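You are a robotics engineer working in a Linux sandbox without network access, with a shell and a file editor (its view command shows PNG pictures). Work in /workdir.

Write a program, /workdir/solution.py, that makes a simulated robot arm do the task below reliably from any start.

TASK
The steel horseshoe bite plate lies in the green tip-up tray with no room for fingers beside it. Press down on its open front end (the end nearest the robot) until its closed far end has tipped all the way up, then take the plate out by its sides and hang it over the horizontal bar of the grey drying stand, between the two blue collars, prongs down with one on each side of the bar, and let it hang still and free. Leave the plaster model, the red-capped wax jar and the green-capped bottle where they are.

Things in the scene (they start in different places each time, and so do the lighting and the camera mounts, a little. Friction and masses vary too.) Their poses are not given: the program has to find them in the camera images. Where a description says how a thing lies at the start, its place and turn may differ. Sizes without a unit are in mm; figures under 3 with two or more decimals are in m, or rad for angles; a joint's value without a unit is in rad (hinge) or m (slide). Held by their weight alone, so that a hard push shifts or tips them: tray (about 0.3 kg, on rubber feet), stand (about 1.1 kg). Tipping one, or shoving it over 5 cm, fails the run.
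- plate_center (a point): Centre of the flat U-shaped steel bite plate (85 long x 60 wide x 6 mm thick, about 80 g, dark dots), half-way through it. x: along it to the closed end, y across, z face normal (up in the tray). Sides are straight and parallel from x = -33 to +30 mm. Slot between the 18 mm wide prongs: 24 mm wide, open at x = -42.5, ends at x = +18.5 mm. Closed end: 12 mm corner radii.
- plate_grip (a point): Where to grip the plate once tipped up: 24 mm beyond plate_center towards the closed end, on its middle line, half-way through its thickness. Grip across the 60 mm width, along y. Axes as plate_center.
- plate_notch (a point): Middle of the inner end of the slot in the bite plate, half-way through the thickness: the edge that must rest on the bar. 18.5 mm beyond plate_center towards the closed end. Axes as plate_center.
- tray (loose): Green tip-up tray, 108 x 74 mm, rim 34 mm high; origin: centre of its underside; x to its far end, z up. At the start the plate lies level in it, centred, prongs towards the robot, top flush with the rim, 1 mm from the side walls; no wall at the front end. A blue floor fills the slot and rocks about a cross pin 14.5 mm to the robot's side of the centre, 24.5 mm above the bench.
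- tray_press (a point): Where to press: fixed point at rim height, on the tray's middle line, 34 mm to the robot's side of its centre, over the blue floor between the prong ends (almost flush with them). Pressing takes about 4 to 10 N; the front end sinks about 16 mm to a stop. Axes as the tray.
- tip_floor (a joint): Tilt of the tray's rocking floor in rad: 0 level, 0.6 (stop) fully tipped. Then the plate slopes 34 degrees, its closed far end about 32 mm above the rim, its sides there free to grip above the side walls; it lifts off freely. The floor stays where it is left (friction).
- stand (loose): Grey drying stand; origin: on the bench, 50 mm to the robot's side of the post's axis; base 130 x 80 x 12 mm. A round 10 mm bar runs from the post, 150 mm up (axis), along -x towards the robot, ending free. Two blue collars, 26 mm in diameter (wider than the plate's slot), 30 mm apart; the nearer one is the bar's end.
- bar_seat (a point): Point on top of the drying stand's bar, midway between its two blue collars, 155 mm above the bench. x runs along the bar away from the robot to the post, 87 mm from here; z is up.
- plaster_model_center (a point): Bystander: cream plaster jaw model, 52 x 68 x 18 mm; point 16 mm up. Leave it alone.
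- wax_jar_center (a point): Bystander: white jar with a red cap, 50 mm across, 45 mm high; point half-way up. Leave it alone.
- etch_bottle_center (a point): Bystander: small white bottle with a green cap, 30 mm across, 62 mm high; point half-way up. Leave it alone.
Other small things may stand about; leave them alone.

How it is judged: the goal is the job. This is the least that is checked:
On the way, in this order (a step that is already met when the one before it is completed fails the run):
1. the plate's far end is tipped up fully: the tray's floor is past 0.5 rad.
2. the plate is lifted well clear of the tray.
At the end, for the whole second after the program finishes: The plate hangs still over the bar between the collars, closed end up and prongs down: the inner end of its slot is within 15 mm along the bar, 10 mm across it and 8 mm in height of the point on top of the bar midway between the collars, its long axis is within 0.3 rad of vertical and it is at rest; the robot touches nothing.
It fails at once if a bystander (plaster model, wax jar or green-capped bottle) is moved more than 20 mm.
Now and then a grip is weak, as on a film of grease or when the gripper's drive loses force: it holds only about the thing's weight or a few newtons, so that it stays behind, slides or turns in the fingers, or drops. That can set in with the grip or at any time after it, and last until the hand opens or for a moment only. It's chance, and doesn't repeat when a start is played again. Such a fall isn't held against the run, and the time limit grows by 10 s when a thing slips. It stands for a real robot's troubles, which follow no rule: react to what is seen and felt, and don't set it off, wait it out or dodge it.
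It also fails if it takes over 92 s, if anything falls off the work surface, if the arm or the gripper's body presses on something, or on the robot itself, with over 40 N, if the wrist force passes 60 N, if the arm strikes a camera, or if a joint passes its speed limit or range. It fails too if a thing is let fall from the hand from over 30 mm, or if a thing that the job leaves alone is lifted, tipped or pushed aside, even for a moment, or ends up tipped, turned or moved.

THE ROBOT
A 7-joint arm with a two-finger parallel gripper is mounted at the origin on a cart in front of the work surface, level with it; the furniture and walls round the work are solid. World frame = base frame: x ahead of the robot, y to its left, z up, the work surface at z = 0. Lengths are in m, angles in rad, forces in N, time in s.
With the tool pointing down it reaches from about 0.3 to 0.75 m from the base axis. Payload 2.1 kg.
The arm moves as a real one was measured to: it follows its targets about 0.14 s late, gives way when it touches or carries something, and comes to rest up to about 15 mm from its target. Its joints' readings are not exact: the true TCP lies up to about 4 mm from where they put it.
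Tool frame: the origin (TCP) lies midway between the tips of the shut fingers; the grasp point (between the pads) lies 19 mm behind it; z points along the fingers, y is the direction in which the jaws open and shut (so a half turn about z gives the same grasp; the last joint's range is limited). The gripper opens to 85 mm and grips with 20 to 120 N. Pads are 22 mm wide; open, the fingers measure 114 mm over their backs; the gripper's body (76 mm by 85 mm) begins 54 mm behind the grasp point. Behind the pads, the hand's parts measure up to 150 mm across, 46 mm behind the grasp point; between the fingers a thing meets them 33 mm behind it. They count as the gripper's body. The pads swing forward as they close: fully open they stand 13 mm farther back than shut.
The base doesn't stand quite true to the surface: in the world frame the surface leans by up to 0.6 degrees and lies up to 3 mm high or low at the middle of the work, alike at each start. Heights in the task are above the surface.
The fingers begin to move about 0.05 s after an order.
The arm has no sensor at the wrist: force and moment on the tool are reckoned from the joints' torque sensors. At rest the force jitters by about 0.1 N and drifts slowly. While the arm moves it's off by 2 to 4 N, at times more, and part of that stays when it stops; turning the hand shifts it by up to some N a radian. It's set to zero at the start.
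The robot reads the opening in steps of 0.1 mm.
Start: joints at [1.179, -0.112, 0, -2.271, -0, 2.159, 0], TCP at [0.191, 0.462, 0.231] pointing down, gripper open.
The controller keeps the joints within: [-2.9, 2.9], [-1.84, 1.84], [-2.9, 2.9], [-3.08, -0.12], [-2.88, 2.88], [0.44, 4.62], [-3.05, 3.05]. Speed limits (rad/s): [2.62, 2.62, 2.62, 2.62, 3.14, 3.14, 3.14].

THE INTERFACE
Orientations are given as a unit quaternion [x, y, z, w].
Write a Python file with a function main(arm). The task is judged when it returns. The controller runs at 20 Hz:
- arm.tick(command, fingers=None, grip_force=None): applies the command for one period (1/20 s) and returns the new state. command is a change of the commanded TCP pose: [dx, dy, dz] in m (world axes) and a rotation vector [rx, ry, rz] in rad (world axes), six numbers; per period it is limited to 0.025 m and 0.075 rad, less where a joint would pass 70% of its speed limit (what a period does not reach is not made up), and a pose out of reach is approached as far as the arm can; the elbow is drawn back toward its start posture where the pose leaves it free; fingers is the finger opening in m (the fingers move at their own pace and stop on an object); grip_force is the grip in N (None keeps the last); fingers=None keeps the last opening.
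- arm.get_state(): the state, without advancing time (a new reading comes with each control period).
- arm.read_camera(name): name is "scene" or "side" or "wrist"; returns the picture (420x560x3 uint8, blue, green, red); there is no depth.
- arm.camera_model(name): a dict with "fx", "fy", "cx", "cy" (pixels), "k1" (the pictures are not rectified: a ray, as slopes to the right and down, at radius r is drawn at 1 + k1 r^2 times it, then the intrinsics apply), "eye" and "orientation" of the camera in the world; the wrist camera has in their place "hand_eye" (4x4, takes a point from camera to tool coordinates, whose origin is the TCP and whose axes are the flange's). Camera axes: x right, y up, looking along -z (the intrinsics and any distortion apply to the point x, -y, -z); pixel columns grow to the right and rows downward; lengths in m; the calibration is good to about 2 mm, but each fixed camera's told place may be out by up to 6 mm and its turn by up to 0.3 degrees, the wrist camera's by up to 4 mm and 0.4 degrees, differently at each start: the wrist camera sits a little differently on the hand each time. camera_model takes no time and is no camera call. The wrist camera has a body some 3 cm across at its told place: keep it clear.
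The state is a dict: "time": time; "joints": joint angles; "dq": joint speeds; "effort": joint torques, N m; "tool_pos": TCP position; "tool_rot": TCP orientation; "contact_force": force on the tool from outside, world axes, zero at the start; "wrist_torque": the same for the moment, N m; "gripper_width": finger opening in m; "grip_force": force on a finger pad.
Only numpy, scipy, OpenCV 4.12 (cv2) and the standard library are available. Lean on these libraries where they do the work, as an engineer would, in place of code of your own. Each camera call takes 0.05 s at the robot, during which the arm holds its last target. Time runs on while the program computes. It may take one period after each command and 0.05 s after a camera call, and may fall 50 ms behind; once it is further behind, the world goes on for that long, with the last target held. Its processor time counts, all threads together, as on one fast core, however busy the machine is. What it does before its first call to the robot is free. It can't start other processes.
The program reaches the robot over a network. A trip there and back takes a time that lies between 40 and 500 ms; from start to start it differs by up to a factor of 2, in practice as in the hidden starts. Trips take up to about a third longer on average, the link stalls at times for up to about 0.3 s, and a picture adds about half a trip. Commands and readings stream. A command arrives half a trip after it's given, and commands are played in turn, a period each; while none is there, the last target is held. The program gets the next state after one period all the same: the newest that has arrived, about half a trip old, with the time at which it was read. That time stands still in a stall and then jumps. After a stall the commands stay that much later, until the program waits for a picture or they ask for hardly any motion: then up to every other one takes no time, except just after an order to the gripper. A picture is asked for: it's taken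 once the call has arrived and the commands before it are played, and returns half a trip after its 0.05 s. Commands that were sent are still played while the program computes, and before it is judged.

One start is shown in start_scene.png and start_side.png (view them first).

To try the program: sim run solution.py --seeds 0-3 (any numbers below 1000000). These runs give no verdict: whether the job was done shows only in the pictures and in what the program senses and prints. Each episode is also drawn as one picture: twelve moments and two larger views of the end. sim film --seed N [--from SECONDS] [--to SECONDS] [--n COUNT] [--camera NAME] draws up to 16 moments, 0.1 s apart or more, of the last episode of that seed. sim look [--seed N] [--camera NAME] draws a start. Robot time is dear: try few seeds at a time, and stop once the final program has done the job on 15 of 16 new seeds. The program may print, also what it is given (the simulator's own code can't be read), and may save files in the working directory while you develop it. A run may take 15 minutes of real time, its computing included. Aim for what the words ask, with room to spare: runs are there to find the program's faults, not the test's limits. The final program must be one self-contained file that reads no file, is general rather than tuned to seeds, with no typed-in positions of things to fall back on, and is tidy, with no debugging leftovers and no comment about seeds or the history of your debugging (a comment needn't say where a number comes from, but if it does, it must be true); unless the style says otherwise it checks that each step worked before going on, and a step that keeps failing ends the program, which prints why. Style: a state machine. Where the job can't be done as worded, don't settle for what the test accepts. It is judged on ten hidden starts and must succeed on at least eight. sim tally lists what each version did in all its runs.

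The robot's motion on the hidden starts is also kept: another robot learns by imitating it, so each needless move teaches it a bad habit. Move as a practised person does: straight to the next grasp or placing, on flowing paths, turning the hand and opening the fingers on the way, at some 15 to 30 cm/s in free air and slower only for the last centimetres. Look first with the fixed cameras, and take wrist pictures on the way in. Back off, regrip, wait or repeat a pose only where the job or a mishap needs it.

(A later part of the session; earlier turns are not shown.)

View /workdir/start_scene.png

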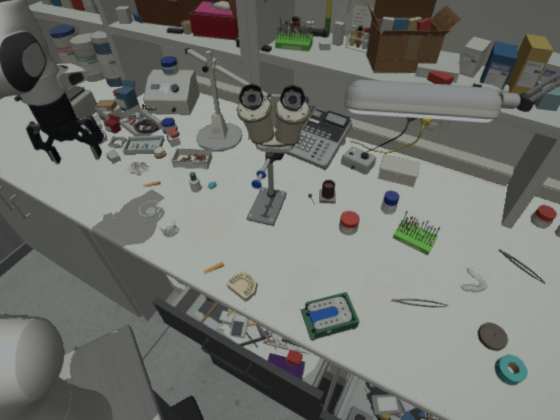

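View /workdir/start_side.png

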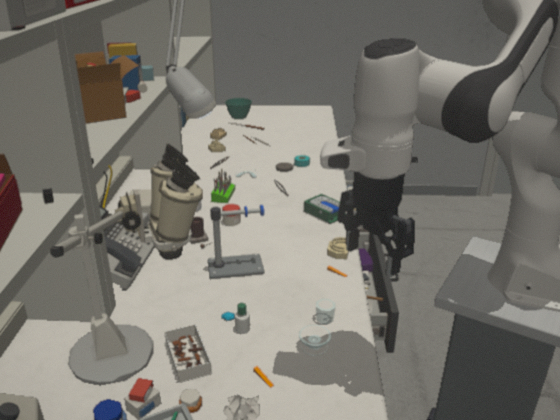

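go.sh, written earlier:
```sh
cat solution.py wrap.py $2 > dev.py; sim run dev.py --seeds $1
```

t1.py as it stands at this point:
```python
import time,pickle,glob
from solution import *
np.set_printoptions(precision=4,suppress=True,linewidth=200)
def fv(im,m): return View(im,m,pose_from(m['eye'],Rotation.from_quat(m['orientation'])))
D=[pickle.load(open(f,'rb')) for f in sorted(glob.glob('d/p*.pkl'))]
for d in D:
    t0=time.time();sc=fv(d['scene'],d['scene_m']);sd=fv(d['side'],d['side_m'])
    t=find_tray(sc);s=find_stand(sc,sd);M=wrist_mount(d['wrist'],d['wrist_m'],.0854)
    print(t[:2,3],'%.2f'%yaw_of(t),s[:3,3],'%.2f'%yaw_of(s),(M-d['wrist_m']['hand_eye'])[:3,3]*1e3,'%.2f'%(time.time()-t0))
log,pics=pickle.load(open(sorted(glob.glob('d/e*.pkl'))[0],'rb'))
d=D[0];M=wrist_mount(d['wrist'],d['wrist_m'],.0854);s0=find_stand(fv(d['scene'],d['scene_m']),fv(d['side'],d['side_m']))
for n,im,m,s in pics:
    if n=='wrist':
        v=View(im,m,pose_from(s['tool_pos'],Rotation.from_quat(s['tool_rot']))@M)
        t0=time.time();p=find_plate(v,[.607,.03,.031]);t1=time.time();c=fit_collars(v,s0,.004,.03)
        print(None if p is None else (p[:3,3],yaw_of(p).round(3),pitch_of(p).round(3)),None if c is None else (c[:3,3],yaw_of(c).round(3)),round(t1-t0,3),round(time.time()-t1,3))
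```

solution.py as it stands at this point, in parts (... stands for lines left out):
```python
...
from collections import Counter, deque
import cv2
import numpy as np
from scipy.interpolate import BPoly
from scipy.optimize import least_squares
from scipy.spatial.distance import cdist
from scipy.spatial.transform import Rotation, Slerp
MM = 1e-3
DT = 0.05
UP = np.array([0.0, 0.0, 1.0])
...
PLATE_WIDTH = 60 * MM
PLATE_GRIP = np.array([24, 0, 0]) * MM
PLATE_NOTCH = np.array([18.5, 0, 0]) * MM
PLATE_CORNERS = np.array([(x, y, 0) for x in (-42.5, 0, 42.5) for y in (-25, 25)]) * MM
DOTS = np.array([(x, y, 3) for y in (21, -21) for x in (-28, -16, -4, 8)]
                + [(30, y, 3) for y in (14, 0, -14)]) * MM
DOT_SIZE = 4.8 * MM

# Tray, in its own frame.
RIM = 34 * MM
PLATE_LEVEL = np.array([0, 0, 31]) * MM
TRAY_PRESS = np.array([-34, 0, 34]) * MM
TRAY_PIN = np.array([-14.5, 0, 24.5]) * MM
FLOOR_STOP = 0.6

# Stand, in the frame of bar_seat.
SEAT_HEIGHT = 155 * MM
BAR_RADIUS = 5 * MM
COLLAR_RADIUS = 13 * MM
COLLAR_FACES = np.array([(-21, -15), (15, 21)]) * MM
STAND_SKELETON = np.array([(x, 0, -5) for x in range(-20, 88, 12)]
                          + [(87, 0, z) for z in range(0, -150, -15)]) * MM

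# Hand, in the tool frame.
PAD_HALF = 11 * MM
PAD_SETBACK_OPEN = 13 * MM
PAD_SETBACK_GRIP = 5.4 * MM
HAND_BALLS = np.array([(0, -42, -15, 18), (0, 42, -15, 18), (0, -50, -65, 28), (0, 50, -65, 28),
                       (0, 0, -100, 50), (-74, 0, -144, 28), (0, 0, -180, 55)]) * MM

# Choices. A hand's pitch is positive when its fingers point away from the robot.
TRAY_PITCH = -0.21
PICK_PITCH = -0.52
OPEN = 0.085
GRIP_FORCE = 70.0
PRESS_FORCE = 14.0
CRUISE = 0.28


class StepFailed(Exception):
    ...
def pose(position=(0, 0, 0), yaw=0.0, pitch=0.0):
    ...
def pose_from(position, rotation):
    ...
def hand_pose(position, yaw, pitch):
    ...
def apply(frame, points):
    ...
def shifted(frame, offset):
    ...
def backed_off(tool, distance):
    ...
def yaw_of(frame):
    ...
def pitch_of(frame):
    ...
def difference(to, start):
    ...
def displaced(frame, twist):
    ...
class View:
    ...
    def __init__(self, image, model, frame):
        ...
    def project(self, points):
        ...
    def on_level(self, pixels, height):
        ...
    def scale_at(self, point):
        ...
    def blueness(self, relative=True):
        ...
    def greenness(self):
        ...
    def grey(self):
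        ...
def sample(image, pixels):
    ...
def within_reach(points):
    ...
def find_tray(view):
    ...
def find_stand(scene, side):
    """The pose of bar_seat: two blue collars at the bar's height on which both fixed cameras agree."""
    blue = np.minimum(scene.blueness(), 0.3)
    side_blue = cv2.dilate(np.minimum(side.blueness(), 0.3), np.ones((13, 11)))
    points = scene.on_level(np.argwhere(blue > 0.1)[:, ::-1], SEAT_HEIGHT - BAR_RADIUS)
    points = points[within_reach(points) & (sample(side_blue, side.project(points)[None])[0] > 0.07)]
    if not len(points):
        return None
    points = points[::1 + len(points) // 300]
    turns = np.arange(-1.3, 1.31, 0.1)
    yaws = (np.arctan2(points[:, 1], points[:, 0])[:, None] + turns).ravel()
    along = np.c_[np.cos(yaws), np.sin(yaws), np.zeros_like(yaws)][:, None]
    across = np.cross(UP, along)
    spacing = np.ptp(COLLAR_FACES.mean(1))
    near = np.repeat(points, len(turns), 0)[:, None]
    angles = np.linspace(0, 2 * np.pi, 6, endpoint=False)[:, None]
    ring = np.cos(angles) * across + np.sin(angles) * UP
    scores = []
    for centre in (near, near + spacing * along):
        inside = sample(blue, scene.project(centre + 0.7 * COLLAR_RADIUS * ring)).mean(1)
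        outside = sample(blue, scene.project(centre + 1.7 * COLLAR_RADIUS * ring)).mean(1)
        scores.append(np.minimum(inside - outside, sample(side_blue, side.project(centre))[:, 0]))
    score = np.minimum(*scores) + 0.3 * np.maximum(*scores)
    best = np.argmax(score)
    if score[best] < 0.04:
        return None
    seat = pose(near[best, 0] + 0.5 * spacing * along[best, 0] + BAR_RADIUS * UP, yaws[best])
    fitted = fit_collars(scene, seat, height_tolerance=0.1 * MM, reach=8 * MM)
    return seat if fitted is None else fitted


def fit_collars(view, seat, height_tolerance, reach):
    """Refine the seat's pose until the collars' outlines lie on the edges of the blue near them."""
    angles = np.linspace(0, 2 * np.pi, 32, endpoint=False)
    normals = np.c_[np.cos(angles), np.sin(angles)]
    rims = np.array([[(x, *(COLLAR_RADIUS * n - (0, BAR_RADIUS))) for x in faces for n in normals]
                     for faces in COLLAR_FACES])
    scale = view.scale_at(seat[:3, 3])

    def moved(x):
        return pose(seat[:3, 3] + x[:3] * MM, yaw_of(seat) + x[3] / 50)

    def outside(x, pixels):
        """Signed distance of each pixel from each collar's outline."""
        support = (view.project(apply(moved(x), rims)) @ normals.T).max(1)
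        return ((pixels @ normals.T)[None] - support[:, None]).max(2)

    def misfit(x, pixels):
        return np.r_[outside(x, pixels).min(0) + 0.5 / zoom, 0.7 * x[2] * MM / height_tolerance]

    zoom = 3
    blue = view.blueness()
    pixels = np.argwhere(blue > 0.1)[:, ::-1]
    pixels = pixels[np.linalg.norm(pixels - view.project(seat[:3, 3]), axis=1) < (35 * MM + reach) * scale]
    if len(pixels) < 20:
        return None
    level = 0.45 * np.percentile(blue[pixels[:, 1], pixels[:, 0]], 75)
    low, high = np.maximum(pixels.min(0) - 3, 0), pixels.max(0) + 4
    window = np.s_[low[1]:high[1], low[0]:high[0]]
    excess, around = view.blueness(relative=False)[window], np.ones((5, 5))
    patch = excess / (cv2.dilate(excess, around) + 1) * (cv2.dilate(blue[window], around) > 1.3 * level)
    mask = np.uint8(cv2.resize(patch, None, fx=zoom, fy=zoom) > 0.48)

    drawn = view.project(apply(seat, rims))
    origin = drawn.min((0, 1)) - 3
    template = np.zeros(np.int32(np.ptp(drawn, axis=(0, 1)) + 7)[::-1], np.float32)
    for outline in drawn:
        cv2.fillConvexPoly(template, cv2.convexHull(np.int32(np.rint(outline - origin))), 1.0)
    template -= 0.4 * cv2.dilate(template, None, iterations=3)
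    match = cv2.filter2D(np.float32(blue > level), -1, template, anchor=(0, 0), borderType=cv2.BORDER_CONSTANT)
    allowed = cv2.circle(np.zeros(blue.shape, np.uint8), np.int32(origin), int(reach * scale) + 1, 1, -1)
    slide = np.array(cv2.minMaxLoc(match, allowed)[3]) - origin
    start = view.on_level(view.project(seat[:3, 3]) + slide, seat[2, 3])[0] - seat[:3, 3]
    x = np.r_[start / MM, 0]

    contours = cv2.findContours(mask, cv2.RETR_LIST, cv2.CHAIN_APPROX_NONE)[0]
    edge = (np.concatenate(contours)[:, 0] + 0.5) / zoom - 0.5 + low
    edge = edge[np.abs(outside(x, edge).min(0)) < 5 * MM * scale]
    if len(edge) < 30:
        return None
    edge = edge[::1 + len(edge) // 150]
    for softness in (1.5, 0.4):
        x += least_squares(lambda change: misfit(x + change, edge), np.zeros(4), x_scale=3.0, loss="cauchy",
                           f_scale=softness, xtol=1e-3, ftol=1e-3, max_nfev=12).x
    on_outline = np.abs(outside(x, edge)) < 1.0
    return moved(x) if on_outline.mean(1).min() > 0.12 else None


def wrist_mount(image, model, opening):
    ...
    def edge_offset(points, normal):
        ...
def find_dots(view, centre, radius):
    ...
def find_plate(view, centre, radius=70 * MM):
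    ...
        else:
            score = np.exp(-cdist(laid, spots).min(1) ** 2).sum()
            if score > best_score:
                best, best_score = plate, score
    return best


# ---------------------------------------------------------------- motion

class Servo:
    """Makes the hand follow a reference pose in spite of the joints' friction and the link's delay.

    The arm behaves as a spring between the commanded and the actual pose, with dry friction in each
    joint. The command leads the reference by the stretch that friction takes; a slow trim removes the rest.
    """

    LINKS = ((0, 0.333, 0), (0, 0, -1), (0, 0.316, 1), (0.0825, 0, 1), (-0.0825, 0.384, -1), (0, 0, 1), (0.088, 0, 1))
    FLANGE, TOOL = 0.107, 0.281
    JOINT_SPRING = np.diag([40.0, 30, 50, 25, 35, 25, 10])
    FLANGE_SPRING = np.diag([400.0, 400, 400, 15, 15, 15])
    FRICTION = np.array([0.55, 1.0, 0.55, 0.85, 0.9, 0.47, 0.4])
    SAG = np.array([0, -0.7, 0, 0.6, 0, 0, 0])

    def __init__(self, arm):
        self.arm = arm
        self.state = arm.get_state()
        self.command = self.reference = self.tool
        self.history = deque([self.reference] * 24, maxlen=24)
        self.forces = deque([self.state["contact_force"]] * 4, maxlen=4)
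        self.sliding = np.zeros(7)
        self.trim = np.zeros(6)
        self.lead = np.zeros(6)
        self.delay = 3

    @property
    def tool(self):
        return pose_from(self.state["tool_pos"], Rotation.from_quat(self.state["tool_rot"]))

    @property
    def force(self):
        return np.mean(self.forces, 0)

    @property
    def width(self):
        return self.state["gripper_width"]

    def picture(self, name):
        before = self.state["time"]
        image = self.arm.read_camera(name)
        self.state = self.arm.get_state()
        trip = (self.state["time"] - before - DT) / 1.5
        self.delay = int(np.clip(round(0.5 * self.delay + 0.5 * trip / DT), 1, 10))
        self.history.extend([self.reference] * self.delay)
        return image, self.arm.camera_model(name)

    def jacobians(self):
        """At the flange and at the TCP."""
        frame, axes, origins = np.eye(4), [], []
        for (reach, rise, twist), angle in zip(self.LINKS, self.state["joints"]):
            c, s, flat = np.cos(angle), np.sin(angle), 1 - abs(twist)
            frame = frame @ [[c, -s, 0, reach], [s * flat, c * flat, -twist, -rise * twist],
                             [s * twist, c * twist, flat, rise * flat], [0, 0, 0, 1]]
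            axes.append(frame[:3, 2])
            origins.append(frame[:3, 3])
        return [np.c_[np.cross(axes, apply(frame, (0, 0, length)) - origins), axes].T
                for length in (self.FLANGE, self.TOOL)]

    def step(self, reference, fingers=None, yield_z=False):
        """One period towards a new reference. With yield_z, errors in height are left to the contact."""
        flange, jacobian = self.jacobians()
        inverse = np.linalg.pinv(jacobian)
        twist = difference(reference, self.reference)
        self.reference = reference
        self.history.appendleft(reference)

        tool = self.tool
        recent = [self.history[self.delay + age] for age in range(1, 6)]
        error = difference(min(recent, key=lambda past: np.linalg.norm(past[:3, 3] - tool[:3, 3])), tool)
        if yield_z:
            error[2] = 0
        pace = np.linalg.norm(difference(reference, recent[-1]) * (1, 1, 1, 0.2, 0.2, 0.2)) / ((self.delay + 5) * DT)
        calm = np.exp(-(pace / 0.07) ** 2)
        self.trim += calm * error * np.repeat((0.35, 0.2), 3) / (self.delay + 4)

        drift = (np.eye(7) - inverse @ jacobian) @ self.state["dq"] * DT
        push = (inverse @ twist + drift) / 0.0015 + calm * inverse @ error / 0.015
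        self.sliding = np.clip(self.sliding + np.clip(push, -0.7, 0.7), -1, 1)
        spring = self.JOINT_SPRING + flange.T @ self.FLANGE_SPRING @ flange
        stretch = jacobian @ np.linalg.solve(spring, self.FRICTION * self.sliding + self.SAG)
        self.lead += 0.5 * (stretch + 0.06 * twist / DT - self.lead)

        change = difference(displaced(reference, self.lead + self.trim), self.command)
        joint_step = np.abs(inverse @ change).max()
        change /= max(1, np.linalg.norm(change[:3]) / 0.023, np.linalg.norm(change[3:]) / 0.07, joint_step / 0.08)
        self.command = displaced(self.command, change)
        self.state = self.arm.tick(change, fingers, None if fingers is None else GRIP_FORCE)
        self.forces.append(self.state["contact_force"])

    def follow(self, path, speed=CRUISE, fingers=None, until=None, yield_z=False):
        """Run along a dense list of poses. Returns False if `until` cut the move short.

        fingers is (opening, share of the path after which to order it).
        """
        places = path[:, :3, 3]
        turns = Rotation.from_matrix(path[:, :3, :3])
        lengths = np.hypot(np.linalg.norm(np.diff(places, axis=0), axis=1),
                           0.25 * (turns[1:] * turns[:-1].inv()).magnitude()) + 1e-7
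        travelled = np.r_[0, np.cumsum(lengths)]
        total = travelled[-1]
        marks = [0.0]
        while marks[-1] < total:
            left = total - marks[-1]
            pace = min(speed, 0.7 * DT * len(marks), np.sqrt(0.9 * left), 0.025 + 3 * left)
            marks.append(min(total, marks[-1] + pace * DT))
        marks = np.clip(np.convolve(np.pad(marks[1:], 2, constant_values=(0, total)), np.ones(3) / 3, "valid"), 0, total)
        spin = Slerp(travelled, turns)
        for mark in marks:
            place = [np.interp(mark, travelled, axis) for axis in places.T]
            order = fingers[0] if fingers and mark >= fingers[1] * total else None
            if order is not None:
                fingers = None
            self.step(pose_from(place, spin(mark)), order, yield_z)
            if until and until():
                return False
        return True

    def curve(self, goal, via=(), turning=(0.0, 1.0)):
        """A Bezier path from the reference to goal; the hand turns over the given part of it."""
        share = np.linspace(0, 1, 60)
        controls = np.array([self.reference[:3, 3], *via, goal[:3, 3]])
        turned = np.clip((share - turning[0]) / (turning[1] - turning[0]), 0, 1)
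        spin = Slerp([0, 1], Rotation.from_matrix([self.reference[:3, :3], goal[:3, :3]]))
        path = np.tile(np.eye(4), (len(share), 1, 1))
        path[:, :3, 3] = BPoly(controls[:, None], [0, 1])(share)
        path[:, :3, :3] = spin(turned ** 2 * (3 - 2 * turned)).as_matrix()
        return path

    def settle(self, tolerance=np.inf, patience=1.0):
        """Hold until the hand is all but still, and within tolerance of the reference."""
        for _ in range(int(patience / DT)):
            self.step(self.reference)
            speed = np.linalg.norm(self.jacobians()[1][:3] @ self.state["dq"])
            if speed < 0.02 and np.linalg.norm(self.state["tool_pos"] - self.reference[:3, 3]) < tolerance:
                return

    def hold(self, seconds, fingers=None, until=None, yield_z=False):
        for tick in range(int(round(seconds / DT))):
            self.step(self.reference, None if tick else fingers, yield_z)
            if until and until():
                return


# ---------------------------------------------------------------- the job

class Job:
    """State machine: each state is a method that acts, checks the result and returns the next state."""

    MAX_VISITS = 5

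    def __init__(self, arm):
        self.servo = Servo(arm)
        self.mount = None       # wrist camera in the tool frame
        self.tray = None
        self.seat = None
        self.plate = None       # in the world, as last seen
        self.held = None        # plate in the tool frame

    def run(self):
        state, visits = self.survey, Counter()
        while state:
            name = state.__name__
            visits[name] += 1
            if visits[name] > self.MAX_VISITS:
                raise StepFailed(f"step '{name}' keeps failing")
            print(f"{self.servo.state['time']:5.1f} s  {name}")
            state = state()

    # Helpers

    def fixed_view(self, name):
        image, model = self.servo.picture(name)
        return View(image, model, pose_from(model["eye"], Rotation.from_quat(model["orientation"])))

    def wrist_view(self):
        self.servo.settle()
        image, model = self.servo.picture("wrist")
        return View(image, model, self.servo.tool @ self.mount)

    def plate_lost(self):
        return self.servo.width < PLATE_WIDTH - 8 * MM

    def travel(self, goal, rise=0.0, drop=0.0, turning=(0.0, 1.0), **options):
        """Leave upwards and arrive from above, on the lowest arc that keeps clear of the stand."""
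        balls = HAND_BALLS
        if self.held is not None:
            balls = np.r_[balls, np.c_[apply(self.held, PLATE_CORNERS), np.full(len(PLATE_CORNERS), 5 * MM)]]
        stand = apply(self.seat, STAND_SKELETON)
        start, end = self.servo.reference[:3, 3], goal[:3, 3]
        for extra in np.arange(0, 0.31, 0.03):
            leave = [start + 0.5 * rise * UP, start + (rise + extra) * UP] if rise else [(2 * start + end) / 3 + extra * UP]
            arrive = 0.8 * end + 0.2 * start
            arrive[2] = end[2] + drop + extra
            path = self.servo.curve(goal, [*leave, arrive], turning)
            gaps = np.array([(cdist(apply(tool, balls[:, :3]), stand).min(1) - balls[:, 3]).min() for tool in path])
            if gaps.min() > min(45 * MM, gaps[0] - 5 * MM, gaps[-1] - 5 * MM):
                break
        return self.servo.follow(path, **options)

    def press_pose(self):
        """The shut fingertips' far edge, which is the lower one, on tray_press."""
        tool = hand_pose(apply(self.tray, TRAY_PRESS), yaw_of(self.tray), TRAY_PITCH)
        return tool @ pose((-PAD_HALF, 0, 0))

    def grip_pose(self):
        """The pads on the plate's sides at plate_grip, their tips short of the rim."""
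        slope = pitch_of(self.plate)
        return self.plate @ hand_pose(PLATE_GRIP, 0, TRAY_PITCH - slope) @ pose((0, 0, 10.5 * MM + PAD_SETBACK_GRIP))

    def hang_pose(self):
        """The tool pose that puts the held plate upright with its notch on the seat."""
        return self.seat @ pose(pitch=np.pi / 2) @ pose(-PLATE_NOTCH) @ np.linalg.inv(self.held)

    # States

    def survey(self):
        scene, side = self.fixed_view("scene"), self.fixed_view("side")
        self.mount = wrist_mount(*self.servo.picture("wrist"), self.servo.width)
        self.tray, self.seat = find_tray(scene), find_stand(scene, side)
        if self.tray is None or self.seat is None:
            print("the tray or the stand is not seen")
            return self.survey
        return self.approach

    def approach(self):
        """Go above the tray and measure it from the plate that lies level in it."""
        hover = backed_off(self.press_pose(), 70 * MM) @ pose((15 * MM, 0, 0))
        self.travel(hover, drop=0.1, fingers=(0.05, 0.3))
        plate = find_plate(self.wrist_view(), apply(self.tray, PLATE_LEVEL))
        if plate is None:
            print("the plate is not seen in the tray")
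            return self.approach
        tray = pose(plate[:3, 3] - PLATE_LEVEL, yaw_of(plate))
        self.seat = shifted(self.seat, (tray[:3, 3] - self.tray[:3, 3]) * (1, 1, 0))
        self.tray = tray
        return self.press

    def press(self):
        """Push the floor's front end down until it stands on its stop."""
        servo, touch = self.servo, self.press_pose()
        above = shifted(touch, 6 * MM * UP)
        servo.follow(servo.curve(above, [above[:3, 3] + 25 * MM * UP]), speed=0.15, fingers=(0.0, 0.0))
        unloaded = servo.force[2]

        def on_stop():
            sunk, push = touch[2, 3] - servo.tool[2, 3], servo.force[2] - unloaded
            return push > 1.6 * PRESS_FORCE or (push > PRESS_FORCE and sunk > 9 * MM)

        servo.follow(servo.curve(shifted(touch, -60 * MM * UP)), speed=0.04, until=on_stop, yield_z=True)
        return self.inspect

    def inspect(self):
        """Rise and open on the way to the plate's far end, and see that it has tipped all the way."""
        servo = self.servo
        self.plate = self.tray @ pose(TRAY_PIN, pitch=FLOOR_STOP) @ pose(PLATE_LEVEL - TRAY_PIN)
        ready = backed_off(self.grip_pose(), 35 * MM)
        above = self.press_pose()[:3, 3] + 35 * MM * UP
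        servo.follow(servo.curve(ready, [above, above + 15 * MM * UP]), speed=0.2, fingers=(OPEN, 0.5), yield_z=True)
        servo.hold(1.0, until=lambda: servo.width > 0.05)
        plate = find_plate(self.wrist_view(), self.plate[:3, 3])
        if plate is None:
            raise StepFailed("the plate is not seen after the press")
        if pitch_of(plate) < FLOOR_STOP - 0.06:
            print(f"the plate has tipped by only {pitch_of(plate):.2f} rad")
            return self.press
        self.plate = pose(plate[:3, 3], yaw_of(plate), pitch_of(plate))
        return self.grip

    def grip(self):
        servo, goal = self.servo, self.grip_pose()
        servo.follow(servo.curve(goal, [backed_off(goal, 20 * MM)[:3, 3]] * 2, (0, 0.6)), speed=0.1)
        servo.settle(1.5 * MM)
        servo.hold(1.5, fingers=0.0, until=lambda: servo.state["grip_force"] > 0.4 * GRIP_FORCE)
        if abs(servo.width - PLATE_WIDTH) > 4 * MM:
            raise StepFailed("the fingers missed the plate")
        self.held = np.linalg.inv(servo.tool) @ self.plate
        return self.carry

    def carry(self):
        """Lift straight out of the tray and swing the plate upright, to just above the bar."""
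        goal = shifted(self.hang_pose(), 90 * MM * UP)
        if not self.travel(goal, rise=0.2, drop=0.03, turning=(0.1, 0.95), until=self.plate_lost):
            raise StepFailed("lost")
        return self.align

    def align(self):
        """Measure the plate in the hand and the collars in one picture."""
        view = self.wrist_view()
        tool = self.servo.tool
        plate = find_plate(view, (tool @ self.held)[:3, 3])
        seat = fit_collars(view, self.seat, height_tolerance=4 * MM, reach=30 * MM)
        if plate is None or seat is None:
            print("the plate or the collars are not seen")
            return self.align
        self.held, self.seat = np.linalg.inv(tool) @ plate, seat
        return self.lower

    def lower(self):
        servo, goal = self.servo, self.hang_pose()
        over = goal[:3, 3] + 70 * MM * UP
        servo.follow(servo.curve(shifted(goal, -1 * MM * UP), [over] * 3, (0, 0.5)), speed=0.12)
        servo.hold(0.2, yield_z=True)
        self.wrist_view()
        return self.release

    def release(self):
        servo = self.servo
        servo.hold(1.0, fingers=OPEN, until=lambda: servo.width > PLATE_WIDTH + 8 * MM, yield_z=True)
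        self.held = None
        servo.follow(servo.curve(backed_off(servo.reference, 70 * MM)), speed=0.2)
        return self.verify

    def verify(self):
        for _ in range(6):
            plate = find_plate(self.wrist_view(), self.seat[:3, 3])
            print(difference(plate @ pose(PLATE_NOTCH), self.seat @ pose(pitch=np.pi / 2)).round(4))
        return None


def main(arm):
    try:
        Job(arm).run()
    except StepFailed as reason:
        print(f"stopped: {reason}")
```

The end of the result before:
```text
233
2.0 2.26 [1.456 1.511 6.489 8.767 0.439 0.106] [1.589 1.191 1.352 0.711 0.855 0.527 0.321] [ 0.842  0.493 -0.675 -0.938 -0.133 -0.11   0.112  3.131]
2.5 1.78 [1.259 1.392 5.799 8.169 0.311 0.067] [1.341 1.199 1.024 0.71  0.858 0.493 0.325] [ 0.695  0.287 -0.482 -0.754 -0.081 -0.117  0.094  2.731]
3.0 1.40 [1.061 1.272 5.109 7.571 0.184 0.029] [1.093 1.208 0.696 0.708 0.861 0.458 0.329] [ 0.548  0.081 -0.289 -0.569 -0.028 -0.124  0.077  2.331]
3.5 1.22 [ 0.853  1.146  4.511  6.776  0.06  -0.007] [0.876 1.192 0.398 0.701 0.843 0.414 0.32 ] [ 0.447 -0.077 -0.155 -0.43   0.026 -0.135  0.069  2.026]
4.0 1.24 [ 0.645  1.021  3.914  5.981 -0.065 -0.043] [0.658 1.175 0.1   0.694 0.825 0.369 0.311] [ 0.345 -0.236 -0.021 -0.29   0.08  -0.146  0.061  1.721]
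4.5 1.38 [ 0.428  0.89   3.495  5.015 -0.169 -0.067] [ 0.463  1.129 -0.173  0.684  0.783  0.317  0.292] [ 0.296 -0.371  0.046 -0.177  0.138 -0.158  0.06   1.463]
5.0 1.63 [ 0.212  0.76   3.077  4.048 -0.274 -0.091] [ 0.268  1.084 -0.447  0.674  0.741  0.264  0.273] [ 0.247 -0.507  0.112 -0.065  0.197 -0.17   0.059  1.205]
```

```bash
cd /workdir; python3 - <<'E'
s=open('solution.py').read()
def rep(a,b):
    global s
    assert s.count(a)==1,a
    s=s.replace(a,b)
rep("COLLAR_RADIUS = 13 * MM\nCOLLAR_FACES = np.array([(-21, -15), (15, 21)]) * MM","COLLAR_RADIUS = 12.85 * MM\nCOLLAR_FACES = np.array([(-22.5, -16), (16, 20.3)]) * MM\nSTAND_BASE = np.array([37, 0, -155]) * MM\nSTAND_BASE_SIZE = np.array([130, 80, 12]) * MM")
rep("RIM = 34 * MM\n","TRAY_SIZE = np.array([108, 74, 34]) * MM\nRIM = TRAY_SIZE[2]\n")
rep("PICK_PITCH = -0.52\n","MAX_LEAN = 0.52\nHANG_PITCHES = (0.2, 1.1)\n")
rep("fit_collars(scene, seat, height_tolerance=0.1 * MM, reach=8 * MM)","fit_collars(scene, seat, 8 * MM, height_doubt=0.1 * MM)")
rep('''def fit_collars(view, seat, height_tolerance, reach):
    """Refine the seat's pose until the collars' outlines lie on the edges of the blue near them."""''','''def fit_collars(view, seat, reach, height_doubt=3 * MM, near_only=False):
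    """Move the seat, by up to about reach, until the collars' outlines lie on the edges of the blue.

    With near_only, for when the plate hides the far collar, the bar's heading is kept.
    """''')
rep("for faces in COLLAR_FACES])","for faces in COLLAR_FACES[:1 if near_only else 2]])")
rep("return np.r_[outside(x, pixels).min(0) + 0.5 / zoom, 0.7 * x[2] * MM / height_tolerance]","return np.r_[outside(x, pixels).min(0) + inset, 0.7 * x[2] * MM / height_doubt, 10 * x[3] * near_only]")
rep("    zoom = 3\n","    zoom = 3\n    inset = 0.7  # pixels by which the traced edge lies inside the true one\n")
rep("np.abs(outside(x, edge)) < 1.0","np.abs(outside(x, edge) + inset) < 1.0")
a=s.index("# ---------------------------------------------------------------- motion")
s=s[:a]+'''# ---------------------------------------------------------------- motion

class Servo:
    """Makes the hand follow a reference pose in spite of the joints' friction and the link's delay.

    The arm behaves as a mass on a damped spring between the commanded and the actual pose, with dry
    friction in each joint. The command leads the reference by the stretch that this model asks for,
    and a slow trim removes the rest.
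    """

    LINKS = ((0, 0.333, 0), (0, 0, -1), (0, 0.316, 1), (0.0825, 0, 1), (-0.0825, 0.384, -1), (0, 0, 1), (0.088, 0, 1))
    FLANGE, TOOL = 0.107, 0.281
    JOINT_SPRING = np.diag([40.0, 30, 50, 25, 35, 25, 10])
    JOINT_DAMPER = np.diag([4.0, 6, 5, 5, 3, 2, 1])
    FLANGE_SPRING = np.diag([400.0, 400, 400, 15, 15, 15])
    FLANGE_DAMPER = np.diag([37.0, 37, 37, 2, 2, 2])
    FLANGE_MASS, ELBOW_MASS = 4.2, 6.0
    FRICTION = np.array([0.55, 1.0, 0.5, 0.75, 0.85, 0.45, 0.35])
    SAG = np.array([0, -1.2, 0, 0.8, 0, 0, 0])

    def __init__(self, arm):
        self.arm = arm
        self.state = arm.get_state()
        self.command = self.reference = self.tool
        self.history = deque([self.reference] * 24, maxlen=24)
        self.forces = deque([self.state["contact_force"]] * 4, maxlen=4)
        self.sliding = np.zeros(7)
        self.trim = np.zeros(6)
        self.lead = np.zeros(6)
        self.delay = 3

    @property
    def tool(self):
        return pose_from(self.state["tool_pos"], Rotation.from_quat(self.state["tool_rot"]))

    @property
    def force(self):
        return np.mean(self.forces, 0)

    @property
    def width(self):
        return self.state["gripper_width"]

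    def picture(self, name):
        """Take a picture; how long that takes tells the link's delay, in periods."""
        before = self.state["time"]
        image = self.arm.read_camera(name)
        self.state = self.arm.get_state()
        trip = (self.state["time"] - before - DT) / 1.5
        self.delay = int(np.clip(round(0.5 * self.delay + 0.5 * trip / DT), 1, 10))
        self.history.extendleft([self.reference] * self.delay)
        return image, self.arm.camera_model(name)

    def jacobians(self):
        """At the TCP, at the flange and at the elbow."""
        frame, axes, origins = np.eye(4), [], []
        for (reach, rise, twist), angle in zip(self.LINKS, self.state["joints"]):
            c, s, flat = np.cos(angle), np.sin(angle), 1 - abs(twist)
            frame = frame @ [[c, -s, 0, reach], [s * flat, c * flat, -twist, -rise * twist],
                             [s * twist, c * twist, flat, rise * flat], [0, 0, 0, 1]]
            axes.append(frame[:3, 2])
            origins.append(frame[:3, 3])
        tcp, flange, elbow = (np.c_[np.cross(axes, point - origins), axes].T for point in
                              (apply(frame, self.TOOL * UP), apply(frame, self.FLANGE * UP), origins[3]))
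        return tcp, flange, elbow * (np.arange(7) < 3)

    def step(self, reference, fingers=None, touching=False):
        """One period towards a new reference. While touching, what error there is is left to the contact."""
        jacobian, flange, elbow = self.jacobians()
        inverse = np.linalg.pinv(jacobian)
        self.reference = reference
        self.history.appendleft(reference)
        velocity = difference(reference, self.history[1]) / DT
        acceleration = (velocity - difference(self.history[1], self.history[2]) / DT) / DT

        tool = self.tool
        recent = [self.history[self.delay + age] for age in range(5)]
        error = difference(min(recent, key=lambda past: np.linalg.norm(past[:3, 3] - tool[:3, 3])), tool)
        pace = np.linalg.norm(difference(reference, recent[-1]) * (1, 1, 1, 0.2, 0.2, 0.2)) / ((self.delay + 4) * DT)
        error *= 0 if touching else np.exp(-(pace / 0.07) ** 2)
        self.trim += error * np.repeat((0.4, 0.2), 3) / (self.delay + 4)

        elbow_drift = (np.eye(7) - inverse @ jacobian) @ self.state["dq"]
        speeds = inverse @ velocity + elbow_drift
        push = speeds * DT / 0.0015 + inverse @ error / 0.015
        self.sliding = np.clip(self.sliding + np.clip(push, -0.7, 0.7), -1, 1)
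        spring = self.JOINT_SPRING + flange.T @ self.FLANGE_SPRING @ flange
        damper = self.JOINT_DAMPER + flange.T @ self.FLANGE_DAMPER @ flange
        mass = self.FLANGE_MASS * flange[:3].T @ flange[:3] + self.ELBOW_MASS * elbow[:3].T @ elbow[:3]
        torque = mass @ inverse @ acceleration + damper @ speeds + self.FRICTION * self.sliding + self.SAG
        self.lead += 0.7 * (jacobian @ np.linalg.solve(spring, torque) - self.lead)

        change = difference(displaced(self.history[1], self.lead + self.trim), self.command)
        joint_step = np.abs(inverse @ change).max()
        change /= max(1, np.linalg.norm(change[:3]) / 0.024, np.linalg.norm(change[3:]) / 0.07, joint_step / 0.08)
        self.command = displaced(self.command, change)
        self.state = self.arm.tick(change, fingers, None if fingers is None else GRIP_FORCE)
        self.forces.append(self.state["contact_force"])

    def follow(self, path, speed=CRUISE, fingers=None, until=None, touching=False):
        """Run along a dense list of poses. Brakes and returns False if `until` comes true on the way.

        fingers is (opening, share of the path after which to order it).
        """
        places = path[:, :3, 3]
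        turns = Rotation.from_matrix(path[:, :3, :3])
        lengths = np.hypot(np.linalg.norm(np.diff(places, axis=0), axis=1),
                           0.25 * (turns[1:] * turns[:-1].inv()).magnitude()) + 1e-7
        travelled = np.r_[0, np.cumsum(lengths)]
        spin, total = Slerp(travelled, turns), travelled[-1]
        mark, pace, end, interrupted = 0.0, 0.0, total, False
        smoothed = deque([0.0] * 4, maxlen=4)
        while smoothed[0] < end:
            left = end - mark
            pace = min(speed, pace + 0.7 * DT, np.sqrt((2.5 if interrupted else 0.9) * left), 0.03 + 4 * left)
            mark = min(end, mark + pace * DT)
            smoothed.append(mark)
            along = min(np.mean(smoothed), total)
            order = None
            if fingers and along >= fingers[1] * total:
                order, fingers = fingers[0], None
            self.step(pose_from([np.interp(along, travelled, axis) for axis in places.T], spin(along)), order, touching)
            if until and not interrupted and until():
                interrupted, end = True, min(end, mark + pace ** 2 / 2.5)
        return not interrupted

    def curve(self, goal, via=(), turning=(0.0, 1.0)):
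        """A Bezier path from the reference to goal; the hand turns over the given part of it."""
        share = np.linspace(0, 1, 120)
        controls = np.array([self.reference[:3, 3], *via, goal[:3, 3]])
        turned = np.clip((share - turning[0]) / (turning[1] - turning[0]), 0, 1)
        spin = Slerp([0, 1], Rotation.from_matrix([self.reference[:3, :3], goal[:3, :3]]))
        path = np.tile(np.eye(4), (len(share), 1, 1))
        path[:, :3, 3] = BPoly(controls[:, None], [0, 1])(share)
        path[:, :3, :3] = spin(turned ** 2 * (3 - 2 * turned)).as_matrix()
        return path

    def hold(self, seconds, fingers=None, until=None, touching=False):
        """Keep the reference for so long, or until `until` is true; returns whether it came true."""
        for tick in range(round(seconds / DT)):
            self.step(self.reference, None if tick else fingers, touching)
            if until and until():
                return True
        return False

    def settle(self, tolerance=np.inf, touching=False):
        """Hold, for a second at most, until the hand is all but still and within tolerance of the reference."""
        def settled():
            speed = np.linalg.norm(self.jacobians()[0][:3] @ self.state["dq"])
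            return speed < 0.03 and np.linalg.norm(self.state["tool_pos"] - self.reference[:3, 3]) < tolerance

        self.hold(1.0, until=settled, touching=touching)


# ---------------------------------------------------------------- the job

class Job:
    """State machine: each state is a method that acts, checks the result and returns the next state.

    survey > approach > press > inspect > grip > carry > align > lower > release > verify
    A plate that has slipped away is taken up again through search > reach > grip.
    """

    MAX_VISITS = 6

    def __init__(self, arm):
        self.servo = Servo(arm)
        self.visits = Counter()
        self.mount = None       # the wrist camera in the tool frame
        self.tray = None
        self.seat = None
        self.plate = None       # in the world, as last seen or, after a slip, as guessed
        self.held = None        # the plate in the tool frame, while it is in the hand

    def run(self):
        state = self.survey
        while state:
            name = state.__name__
            self.visits[name] += 1
            if self.visits[name] > self.MAX_VISITS:
                raise StepFailed(f"the step '{name}' keeps failing")
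            print(f"{self.servo.state['time']:5.1f} s  {name}")
            state = state()

    # Sensing

    def fixed_view(self, name):
        image, model = self.servo.picture(name)
        return View(image, model, pose_from(model["eye"], Rotation.from_quat(model["orientation"])))

    def wrist_view(self, touching=False):
        self.servo.settle(touching=touching)
        image, model = self.servo.picture("wrist")
        return View(image, model, self.servo.tool @ self.mount)

    def look_for_plate(self, centre):
        """The plate near a point. If a shadow or a glare hides its dots, look again from farther back."""
        for attempt in range(3):
            if attempt:
                self.servo.follow(self.servo.curve(backed_off(self.servo.reference, 20 * MM) @ pose((-10 * MM, 0, 0))))
            plate = find_plate(self.wrist_view(), centre)
            if plate is not None:
                return plate
        return None

    def plate_lost(self):
        return self.servo.width < PLATE_WIDTH - 10 * MM

    def notch_offset(self, plate):
        """Along, across and above the seat."""
        return apply(np.linalg.inv(self.seat) @ plate, PLATE_NOTCH)

    def hangs(self, plate):
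        return np.all(np.abs(self.notch_offset(plate)) < np.array([13.5, 8, 7]) * MM) and plate[2, 0] > np.cos(0.26)

    # Planning

    def stand_gap(self, tool):
        """Clearance of the hand, and of the plate in it, from the stand's bar and post."""
        balls = HAND_BALLS
        if self.held is not None:
            balls = np.r_[balls, np.c_[apply(self.held, PLATE_CORNERS), np.full(len(PLATE_CORNERS), 5 * MM)]]
        return (cdist(apply(tool, balls[:, :3]), apply(self.seat, STAND_SKELETON)).min(1) - balls[:, 3]).min()

    def ground_under(self, points):
        """Height of the bench, the tray or the stand's base below each point."""
        heights = np.full(len(points), self.tray[2, 3])
        for frame, size in ((self.tray, TRAY_SIZE), (self.seat @ pose(STAND_BASE), STAND_BASE_SIZE)):
            over = np.all(np.abs(apply(np.linalg.inv(frame), points)[:, :2]) < size[:2] / 2 + 2 * MM, axis=1)
            heights[over] = self.tray[2, 3] + size[2]
        return heights

    def travel(self, goal, rise=0.0, drop=0.0, turning=(0.0, 1.0), **options):
        """Leave upwards and arrive from above, on the lowest arc that keeps clear of the stand."""
        start, end = self.servo.reference[:3, 3], goal[:3, 3]
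        for extra in np.arange(0, 0.31, 0.03):
            leave = [(2 * start + end) / 3 + extra * UP]
            if rise:
                leave = [start + 0.5 * rise * UP, start + (rise + extra) * UP]
            arrive = np.r_[0.8 * end[:2] + 0.2 * start[:2], end[2] + drop + extra]
            path = self.servo.curve(goal, [*leave, arrive], turning)
            gaps = [self.stand_gap(tool) for tool in path[::-4]]
            if min(gaps) > min(45 * MM, gaps[0] - 5 * MM, gaps[-1] - 5 * MM):
                break
        return self.servo.follow(path, **options)

    def press_pose(self):
        """The shut fingertips' far edge, which is the lower one, on tray_press."""
        return hand_pose(apply(self.tray, TRAY_PRESS), yaw_of(self.tray), TRAY_PITCH) @ pose((-PAD_HALF, 0, 0))

    def grip_pose(self):
        """The pads on the plate's sides at plate_grip, as deep as what lies below allows.

        The hand is at its usual angle to the plate unless that leans it too far or into the stand.
        Returns the pose and whether the fingertips have to go all the way down to the ground.
        """
        slope = np.arcsin(self.plate[2, 0])
        usual = max(slope + TRAY_PITCH - FLOOR_STOP, -MAX_LEAN)
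        tips = np.array([(x, y, -PAD_SETBACK_GRIP) for x in (-PAD_HALF, PAD_HALF) for y in (-34 * MM, 34 * MM)])
        for pitch in usual + np.arange(0, 0.61, 0.1):
            tool = self.plate @ hand_pose(PLATE_GRIP, 0, pitch - slope) @ pose((0, 0, PAD_SETBACK_GRIP + 10.5 * MM))
            corners = apply(tool, tips)
            short = (self.ground_under(corners) - corners[:, 2]).max()
            if short > 0:
                tool = backed_off(tool, min(short / -tool[2, 2], 12 * MM))
                if slope < 0.2:
                    tool = shifted(tool, -10 * MM * self.plate[:3, 0])
            if min(self.stand_gap(backed_off(tool, back)) for back in (0, 35 * MM)) > 5 * MM:
                return tool, short > 0
        raise StepFailed("the plate lies too close to the stand to be gripped")

    def hang_pose(self, above=0.0):
        """The tool pose that has the plate upright, its notch so far above the seat along the plate's axis.

        If an unusual grip would need an awkward pitch of the hand, the plate leans and rights itself when let go.
        """
        from_notch = pose(above * np.eye(3)[0] - PLATE_NOTCH) @ np.linalg.inv(self.held)
        fingers = (pose(pitch=np.pi / 2) @ from_notch)[:3, 2]
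        pitch = np.arctan2(fingers[0], -fingers[2])
        return self.seat @ pose(pitch=np.pi / 2 + np.clip(pitch, *HANG_PITCHES) - pitch) @ from_notch

    # States

    def survey(self):
        """Find the tray and the stand with the fixed cameras."""
        scene, side = self.fixed_view("scene"), self.fixed_view("side")
        self.mount = wrist_mount(*self.servo.picture("wrist"), self.servo.width)
        self.tray, self.seat = find_tray(scene), find_stand(scene, side)
        if self.tray is None or self.seat is None:
            print("the tray or the stand is not seen")
            return self.survey
        return self.approach

    def approach(self):
        """Go above the tray and measure it from the plate that lies level in it."""
        self.travel(backed_off(self.press_pose(), 70 * MM) @ pose((15 * MM, 0, 0)), drop=0.1, fingers=(0.055, 0.3))
        plate = self.look_for_plate(apply(self.tray, PLATE_LEVEL))
        if plate is None:
            raise StepFailed("the plate is not seen in the tray")
        tray = pose(plate[:3, 3] - PLATE_LEVEL, yaw_of(plate))
        # The scene camera's error at the tray holds for the stand too.
        self.seat = shifted(self.seat, (tray[:3, 3] - self.tray[:3, 3]) * (1, 1, 0))
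        self.tray = tray
        return self.press

    def press(self):
        """Push the floor's front end down until it stands on its stop."""
        servo, touch = self.servo, self.press_pose()
        above = shifted(touch, 5 * MM * UP)
        servo.follow(servo.curve(above, [above[:3, 3] + 25 * MM * UP]), speed=0.15, fingers=(0.0, 0.0))
        unloaded = servo.force[2]

        def on_stop():
            sunk, push = touch[2, 3] - servo.tool[2, 3], servo.force[2] - unloaded
            return push > 1.5 * PRESS_FORCE or (push > PRESS_FORCE and sunk > 12 * MM)

        servo.follow(servo.curve(shifted(touch, -60 * MM * UP)), speed=0.04, until=on_stop, touching=True)
        return self.inspect

    def inspect(self):
        """Rise and open on the way to the plate's far end, and see that it has tipped all the way."""
        servo = self.servo
        self.plate = self.tray @ pose(TRAY_PIN, pitch=FLOOR_STOP) @ pose(PLATE_LEVEL - TRAY_PIN)
        ready = backed_off(self.grip_pose()[0], 35 * MM)
        above = self.press_pose()[:3, 3] + 25 * MM * UP
        servo.follow(servo.curve(ready, [above, above + 15 * MM * UP]), speed=0.18, fingers=(OPEN, 0.55), touching=True)
        plate = self.look_for_plate(self.plate[:3, 3])
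        if plate is None:
            raise StepFailed("the plate is not seen after the press")
        if pitch_of(plate) < FLOOR_STOP - 0.06:
            print(f"the plate has tipped by only {pitch_of(plate):.2f} rad")
            return self.press
        self.plate = pose(plate[:3, 3], yaw_of(plate), pitch_of(plate))
        return self.grip

    def grip(self):
        """Slide the pads down beside the plate and close them."""
        servo = self.servo
        goal, grounded = self.grip_pose()
        if grounded:
            goal = shifted(goal, -3 * MM * UP)
        path = servo.curve(goal, [backed_off(goal, 20 * MM)[:3, 3]] * 2, (0, 0.6))
        servo.follow(path, speed=0.1, fingers=(PLATE_WIDTH + 14 * MM, 0.0))
        servo.settle(2 * MM, touching=grounded)
        for _ in range(3):
            firm = servo.hold(1.2, fingers=0.0, until=lambda: servo.state["grip_force"] > 0.4 * GRIP_FORCE, touching=True)
            if abs(servo.width - PLATE_WIDTH) > 6 * MM:
                print("the fingers have missed the plate")
                return self.search
            if firm:
                self.held = np.linalg.inv(servo.tool) @ self.plate
                return self.carry
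            print("the grip is weak")
            servo.hold(1.0, fingers=PLATE_WIDTH + 14 * MM, until=lambda: servo.width > PLATE_WIDTH + 8 * MM, touching=True)
        raise StepFailed("the grip stays weak")

    def carry(self):
        """Lift straight up and swing the plate upright, to where its prongs are just above the bar."""
        rise = max(0.24 - self.servo.reference[2, 3], 0.06)
        if not self.travel(self.hang_pose(90 * MM), rise, 0.03, turning=(0.1, 0.95), until=self.plate_lost):
            return self.search
        return self.align

    def align(self):
        """Measure the plate in the hand and the collars, in one picture."""
        servo, view = self.servo, self.wrist_view()
        if self.plate_lost():
            return self.search
        plate = find_plate(view, (servo.tool @ self.held)[:3, 3])
        seat = fit_collars(view, self.seat, 35 * MM)
        if plate is None or seat is None:
            print("the plate or the collars are not seen")
            servo.follow(servo.curve(displaced(servo.reference, np.r_[10 * MM * UP, 0.08 * servo.reference[:3, 1]])))
            return self.align
        self.held, self.seat = np.linalg.inv(servo.tool) @ plate, seat
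        ready = self.hang_pose(90 * MM)
        if np.linalg.norm(difference(ready, servo.reference)[3:]) > 0.3:
            print("the plate is not square to the bar")
            servo.follow(servo.curve(ready), until=self.plate_lost)
            return self.align
        return self.lower

    def lower(self):
        """Bring the slot down over the bar until the notch rests on it, and see that it does."""
        servo = self.servo
        height = np.clip(self.notch_offset(servo.tool @ self.held)[2] - 15 * MM, 8 * MM, 75 * MM)
        over = self.hang_pose(height)[:3, 3]
        unloaded = servo.force[2]
        servo.follow(servo.curve(self.hang_pose(-1.5 * MM), [over] * 3, (0, 0.5)), speed=0.12,
                     until=lambda: self.plate_lost() or servo.force[2] - unloaded > 7)
        view = self.wrist_view(touching=True)
        if self.plate_lost():
            return self.search
        plate = find_plate(view, (servo.tool @ self.held)[:3, 3])
        seat = fit_collars(view, self.seat, 10 * MM, near_only=True)
        if plate is not None and seat is not None:
            self.held, self.seat = np.linalg.inv(servo.tool) @ plate, seat
            offset = np.abs(self.notch_offset(plate))
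            print(self.notch_offset(plate) / MM)
            if np.all(offset < np.array([9, 1.5 + 0.5 * self.visits["lower"], 4]) * MM):
                return self.release
            if np.all(offset < np.array([11, 7, 25]) * MM):
                print("the notch is not yet on the middle of the bar")
                return self.lower
        print("the slot has not gone over the bar")
        servo.follow(servo.curve(self.hang_pose(90 * MM)), speed=0.15, until=self.plate_lost)
        return self.align

    def release(self):
        """Open the fingers and draw them back along their own line."""
        servo = self.servo
        self.plate, self.held = servo.tool @ self.held, None
        if not servo.hold(1.5, fingers=OPEN, until=lambda: servo.width > PLATE_WIDTH + 4 * MM, touching=True):
            return self.release
        servo.follow(servo.curve(backed_off(servo.reference, 65 * MM)), speed=0.2, touching=True)
        return self.verify

    def verify(self):
        """Watch the plate until three pictures in a row show it hanging in the same place."""
        sightings = deque(maxlen=3)
        for count in range(20):
            plate = self.look_for_plate(self.plate[:3, 3])
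            if plate is None:
                return self.search
            self.plate = plate
            sightings.append(plate)
            print(self.notch_offset(plate) / MM, difference(plate, self.seat @ pose(pitch=np.pi / 2))[3:].round(4))
            swing = max(np.linalg.norm(plate[:3, 0] - earlier[:3, 0]) for earlier in sightings)
            if len(sightings) == 3 and swing < 0.008:
                break
            # Uneven gaps, so that the pictures can't keep step with a swing.
            self.servo.hold(0.1 * (count % 2))
        if not self.hangs(plate):
            print("the plate does not hang right")
            return self.reach
        print("the plate hangs between the collars")
        return None

    def search(self):
        """The plate is not in the hand: let go, and look down at where it must have come to rest."""
        servo = self.servo
        spot = servo.tool[:3, 3] * (1, 1, 0) + 20 * MM * UP
        self.held = None
        print("the plate is not in the hand")
        servo.hold(1.0, fingers=OPEN, until=lambda: servo.width > PLATE_WIDTH + 4 * MM, touching=True)
        if servo.reference[2, 3] < 0.1 or self.stand_gap(servo.reference) < 25 * MM:
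            servo.follow(servo.curve(backed_off(servo.reference, 60 * MM)), speed=0.2)
        outward = spot * (1, 1, 0) / np.linalg.norm(spot[:2])
        heading, left = np.arctan2(spot[1], spot[0]), np.cross(UP, outward)
        for offset in (None, 0 * left, -0.08 * outward + 0.08 * left, -0.08 * outward - 0.08 * left):
            if offset is not None:
                spot_seen = spot + offset
                self.travel(hand_pose(spot_seen - 0.03 * outward + 0.2 * UP, heading, 0.0))
            view = self.wrist_view()
            plate = find_plate(view, self.seat[:3, 3]) if self.stand_gap(servo.tool) < 0.12 else None
            if plate is None:
                plate = find_plate(view, spot, 0.1)
            if plate is None:
                plate = find_plate(view, spot, 0.25)
            if plate is not None:
                self.plate = plate
                return self.verify if self.hangs(plate) else self.reach
        raise StepFailed("the fallen plate is not found")

    def reach(self):
        """Go to the plate where it now lies and measure it from close by."""
        lowered = np.linalg.inv(self.tray) @ self.plate
        if np.all(np.abs(lowered[:3, 3] - PLATE_LEVEL) < np.array([10, 4, 6]) * MM) and abs(yaw_of(lowered)) < 0.1:
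            return self.approach
        self.travel(backed_off(self.grip_pose()[0], 35 * MM), drop=0.06, turning=(0, 0.8), fingers=(OPEN, 0.0))
        plate = self.look_for_plate(self.plate[:3, 3])
        if plate is None:
            return self.search
        self.plate = plate
        return self.grip


def main(arm):
    try:
        Job(arm).run()
    except StepFailed as reason:
        print(f"stopped: {reason}")
'''
open('solution.py','w').write(s)
E
sed -i 's/fit_collars(v,s0,.004,.03)/fit_collars(v,s0,.03)/' t1.py; python3 t1.py | cut -c1-170; sh go.sh 1-4
```

```text
[0.6085 0.0301] -0.29 [0.4534 0.3826 0.155 ] 0.10 [-3.2945 -0.5033  4.0611] 0.06
[0.4839 0.1556] 0.54 [0.4533 0.2661 0.155 ] 0.42 [-2.8617 -4.4011  3.0999] 0.05
[0.4721 0.0829] 0.11 [0.5204 0.3235 0.155 ] 0.17 [-4.1501 -1.0613  2.4521] 0.05
[0.5091 0.0293] 0.39 [0.561  0.1592 0.155 ] 0.44 [-0.8625 -1.5508  4.5282] 0.05
[ 0.572  -0.0385] -0.39 [0.4391 0.2786 0.155 ] 0.24 [ 1.7424 -0.6662  1.2454] 0.06
[ 0.6377 -0.0067] -0.34 [0.4929 0.2629 0.155 ] 0.57 [-0.4312 -1.6577 -0.577 ] 0.05
[0.5554 0.0146] -0.18 [0.4972 0.3106 0.155 ] 0.65 [-1.2852 -0.4951  5.62  ] 0.06
[0.573  0.0407] -0.34 [0.4881 0.2481 0.155 ] 0.23 [-1.224  -2.751   3.8168] 0.05
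[0.5832 0.0359] 0.26 [0.5695 0.2331 0.155 ] 0.29 [-2.1417 -2.9789  3.7445] 0.05
[ 0.6104 -0.0174] 0.41 [0.4671 0.3177 0.155 ] 0.15 [-1.2718 -0.1059  3.3279] 0.05
[0.5383 0.0725] 0.05 [0.4778 0.2386 0.155 ] 0.34 [-3.4296 -4.1416  0.9358] 0.05
[0.4614 0.0992] -0.32 [0.5244 0.2246 0.155 ] 0.46 [-4.3952 -0.521   1.5259] 0.05
None None 0.004 0.004
(array([0.6118, 0.0283, 0.0346]), np.float64(-0.294), np.float64(-0.004)) (array([0.4498, 0.3727, 0.153 ]), np.float64(0.159)) 0.017 0.025
(array([0.6077, 0.0308, 0.0326]), np.float64(-0.294), np.float64(-0.008)) None 0.017 0.004
None None 0.011 0.004
None None 0.016 0.004
(array([0.6081, 0.0314, 0.0333]), np.float64(-0.29), np.float64(-0.007)) None 0.021 0.004
None (array([0.4497, 0.373 , 0.1528]), np.float64(0.158)) 0.009 0.025
seed 1: ran (18.38 s, 0.23 s of it while the program computed)
  peaks (forces smoothed over 0.04 s; joint_speed as a share of its limit): {'wrist_N': 27.57, 'joint_speed': 0.53}
  printed:
      0.0 s  survey
      0.9 s  approach
      4.0 s  press
      6.3 s  inspect
      8.1 s  grip
      9.4 s  carry
     11.5 s  align
     12.1 s  lower
    [ 3.40805272 -0.11942188  1.60468426]
     13.8 s  release
     15.1 s  verify
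    [ 2.78763798 -0.90864608  0.6311318 ] [0.0672 0.0383 0.0046]
    [ 2.98501952 -0.85205013  0.65491799] [0.0482 0.0311 0.0008]
    [ 2.73114329 -0.78784235  0.54055868] [0.0509 0.0307 0.0023]
    [ 2.62941286 -0.52496872  0.67067726] [0.0532 0.0305 0.0031]
    the plate hangs between the collars
    key 275324
seed 2: ran (18.84 s, 0.3 s of it while the program computed)
  peaks (forces smoothed over 0.04 s; joint_speed as a share of its limit): {'wrist_N': 25.98, 'joint_speed': 0.7}
  printed:
      0.0 s  survey
      0.8 s  approach
      3.9 s  press
      6.2 s  inspect
      7.7 s  grip
      8.9 s  carry
     11.2 s  align
     11.7 s  lower
    [-1.83948388 -2.19107646  0.85398474]
    the notch is not yet on the middle of the bar
     13.4 s  lower
    [ 0.04601203 -1.74011523  0.92032408]
     14.3 s  release
     15.5 s  verify
    [-0.62941431 -1.79683571  0.67798506] [ 0.0646  0.0172 -0.0014]
    [-0.72790258 -1.74589423  0.68944562] [ 0.0511  0.0132 -0.0023]
    [-0.93545352 -1.80192395  0.77929936] [0.0621 0.0139 0.0016]
    [-0.95992517 -1.84592492  0.84588183] [ 0.0615  0.0126 -0.0025]
    [-1.12081547 -1.78001641  0.92003021] [ 0.0618  0.0105 -0.0007]
    the plate hangs between the collars
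    key 254510
seed 3: ran (16.64 s, 0.19 s of it while the program computed)
  peaks (forces smoothed over 0.04 s; joint_speed as a share of its limit): {'wrist_N': 26.68, 'joint_speed': 0.69}
  printed:
      0.0 s  survey
      0.6 s  approach
      3.8 s  press
      6.0 s  inspect
      7.6 s  grip
      8.7 s  carry
     10.8 s  align
     11.2 s  lower
    [0.81370822 1.15548376 0.58970411]
     12.8 s  release
     14.0 s  verify
    [-0.12421092  0.64394591  0.51473158] [-0.0466 -0.0255  0.0028]
    [0.11616429 1.32738713 0.64223414] [-0.0698 -0.0394  0.0049]
    [0.11149863 1.58893959 0.75110239] [-0.0658 -0.0418  0.0061]
    [0.28732073 1.27364733 0.51182474] [-0.0631 -0.035   0.0016]
    the plate hangs between the collars
    key 264078
seed 4: ran (34.31 s, 0.63 s of it while the program computed)
  peaks (forces smoothed over 0.04 s; joint_speed as a share of its limit): {'wrist_N': 25.67, 'joint_speed': 0.7}
  printed:
      0.0 s  survey
      0.8 s  approach
      4.7 s  press
      7.1 s  inspect
      8.8 s  grip
      9.9 s  carry
     12.7 s  align
     13.2 s  lower
    [ 5.92138221 -2.85645865  0.60238715]
    the notch is not yet on the middle of the bar
     15.2 s  lower
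    [ 2.34434331 -1.55639107  0.6140458 ]
     16.1 s  release
     17.3 s  verify
    [ 1.78301781 -4.89623085 -2.971975  ] [ 5.806e-01  3.641e-01 -3.000e-04]
    [ 2.18188783 -6.89079534 -2.07465615] [ 0.5548  0.3462 -0.0017]
    [ 2.22565101 -6.123528   -2.38296849] [ 0.5494  0.3456 -0.0032]
    [ 1.84368746 -6.82087633 -2.20440429] [ 0.5542  0.3458 -0.0041]
    the plate does not hang right
     18.9 s  reach
     21.1 s  grip
     22.3 s  carry
     25.0 s  align
     25.5 s  lower
    [-18.02088206 -42.02741577  18.50232223]
    the slot has not gone over the bar
     28.9 s  align
    the plate or the collars are not seen
     29.9 s  align
    the plate or the collars are not seen
     30.9 s  align
    the plate or the collars are not seen
     31.9 s  align
    the plate or the collars are not seen
    stopped: the step 'align' keeps failing
    key 270608
seed 1 drawn, picture: /workdir/pics/film_18_1.png
seed 2 drawn, picture: /workdir/pics/film_18_2.png
seed 3 drawn, picture: /workdir/pics/film_18_3.png
seed 4 drawn, picture: /workdir/pics/film_18_4.png
4 run
```

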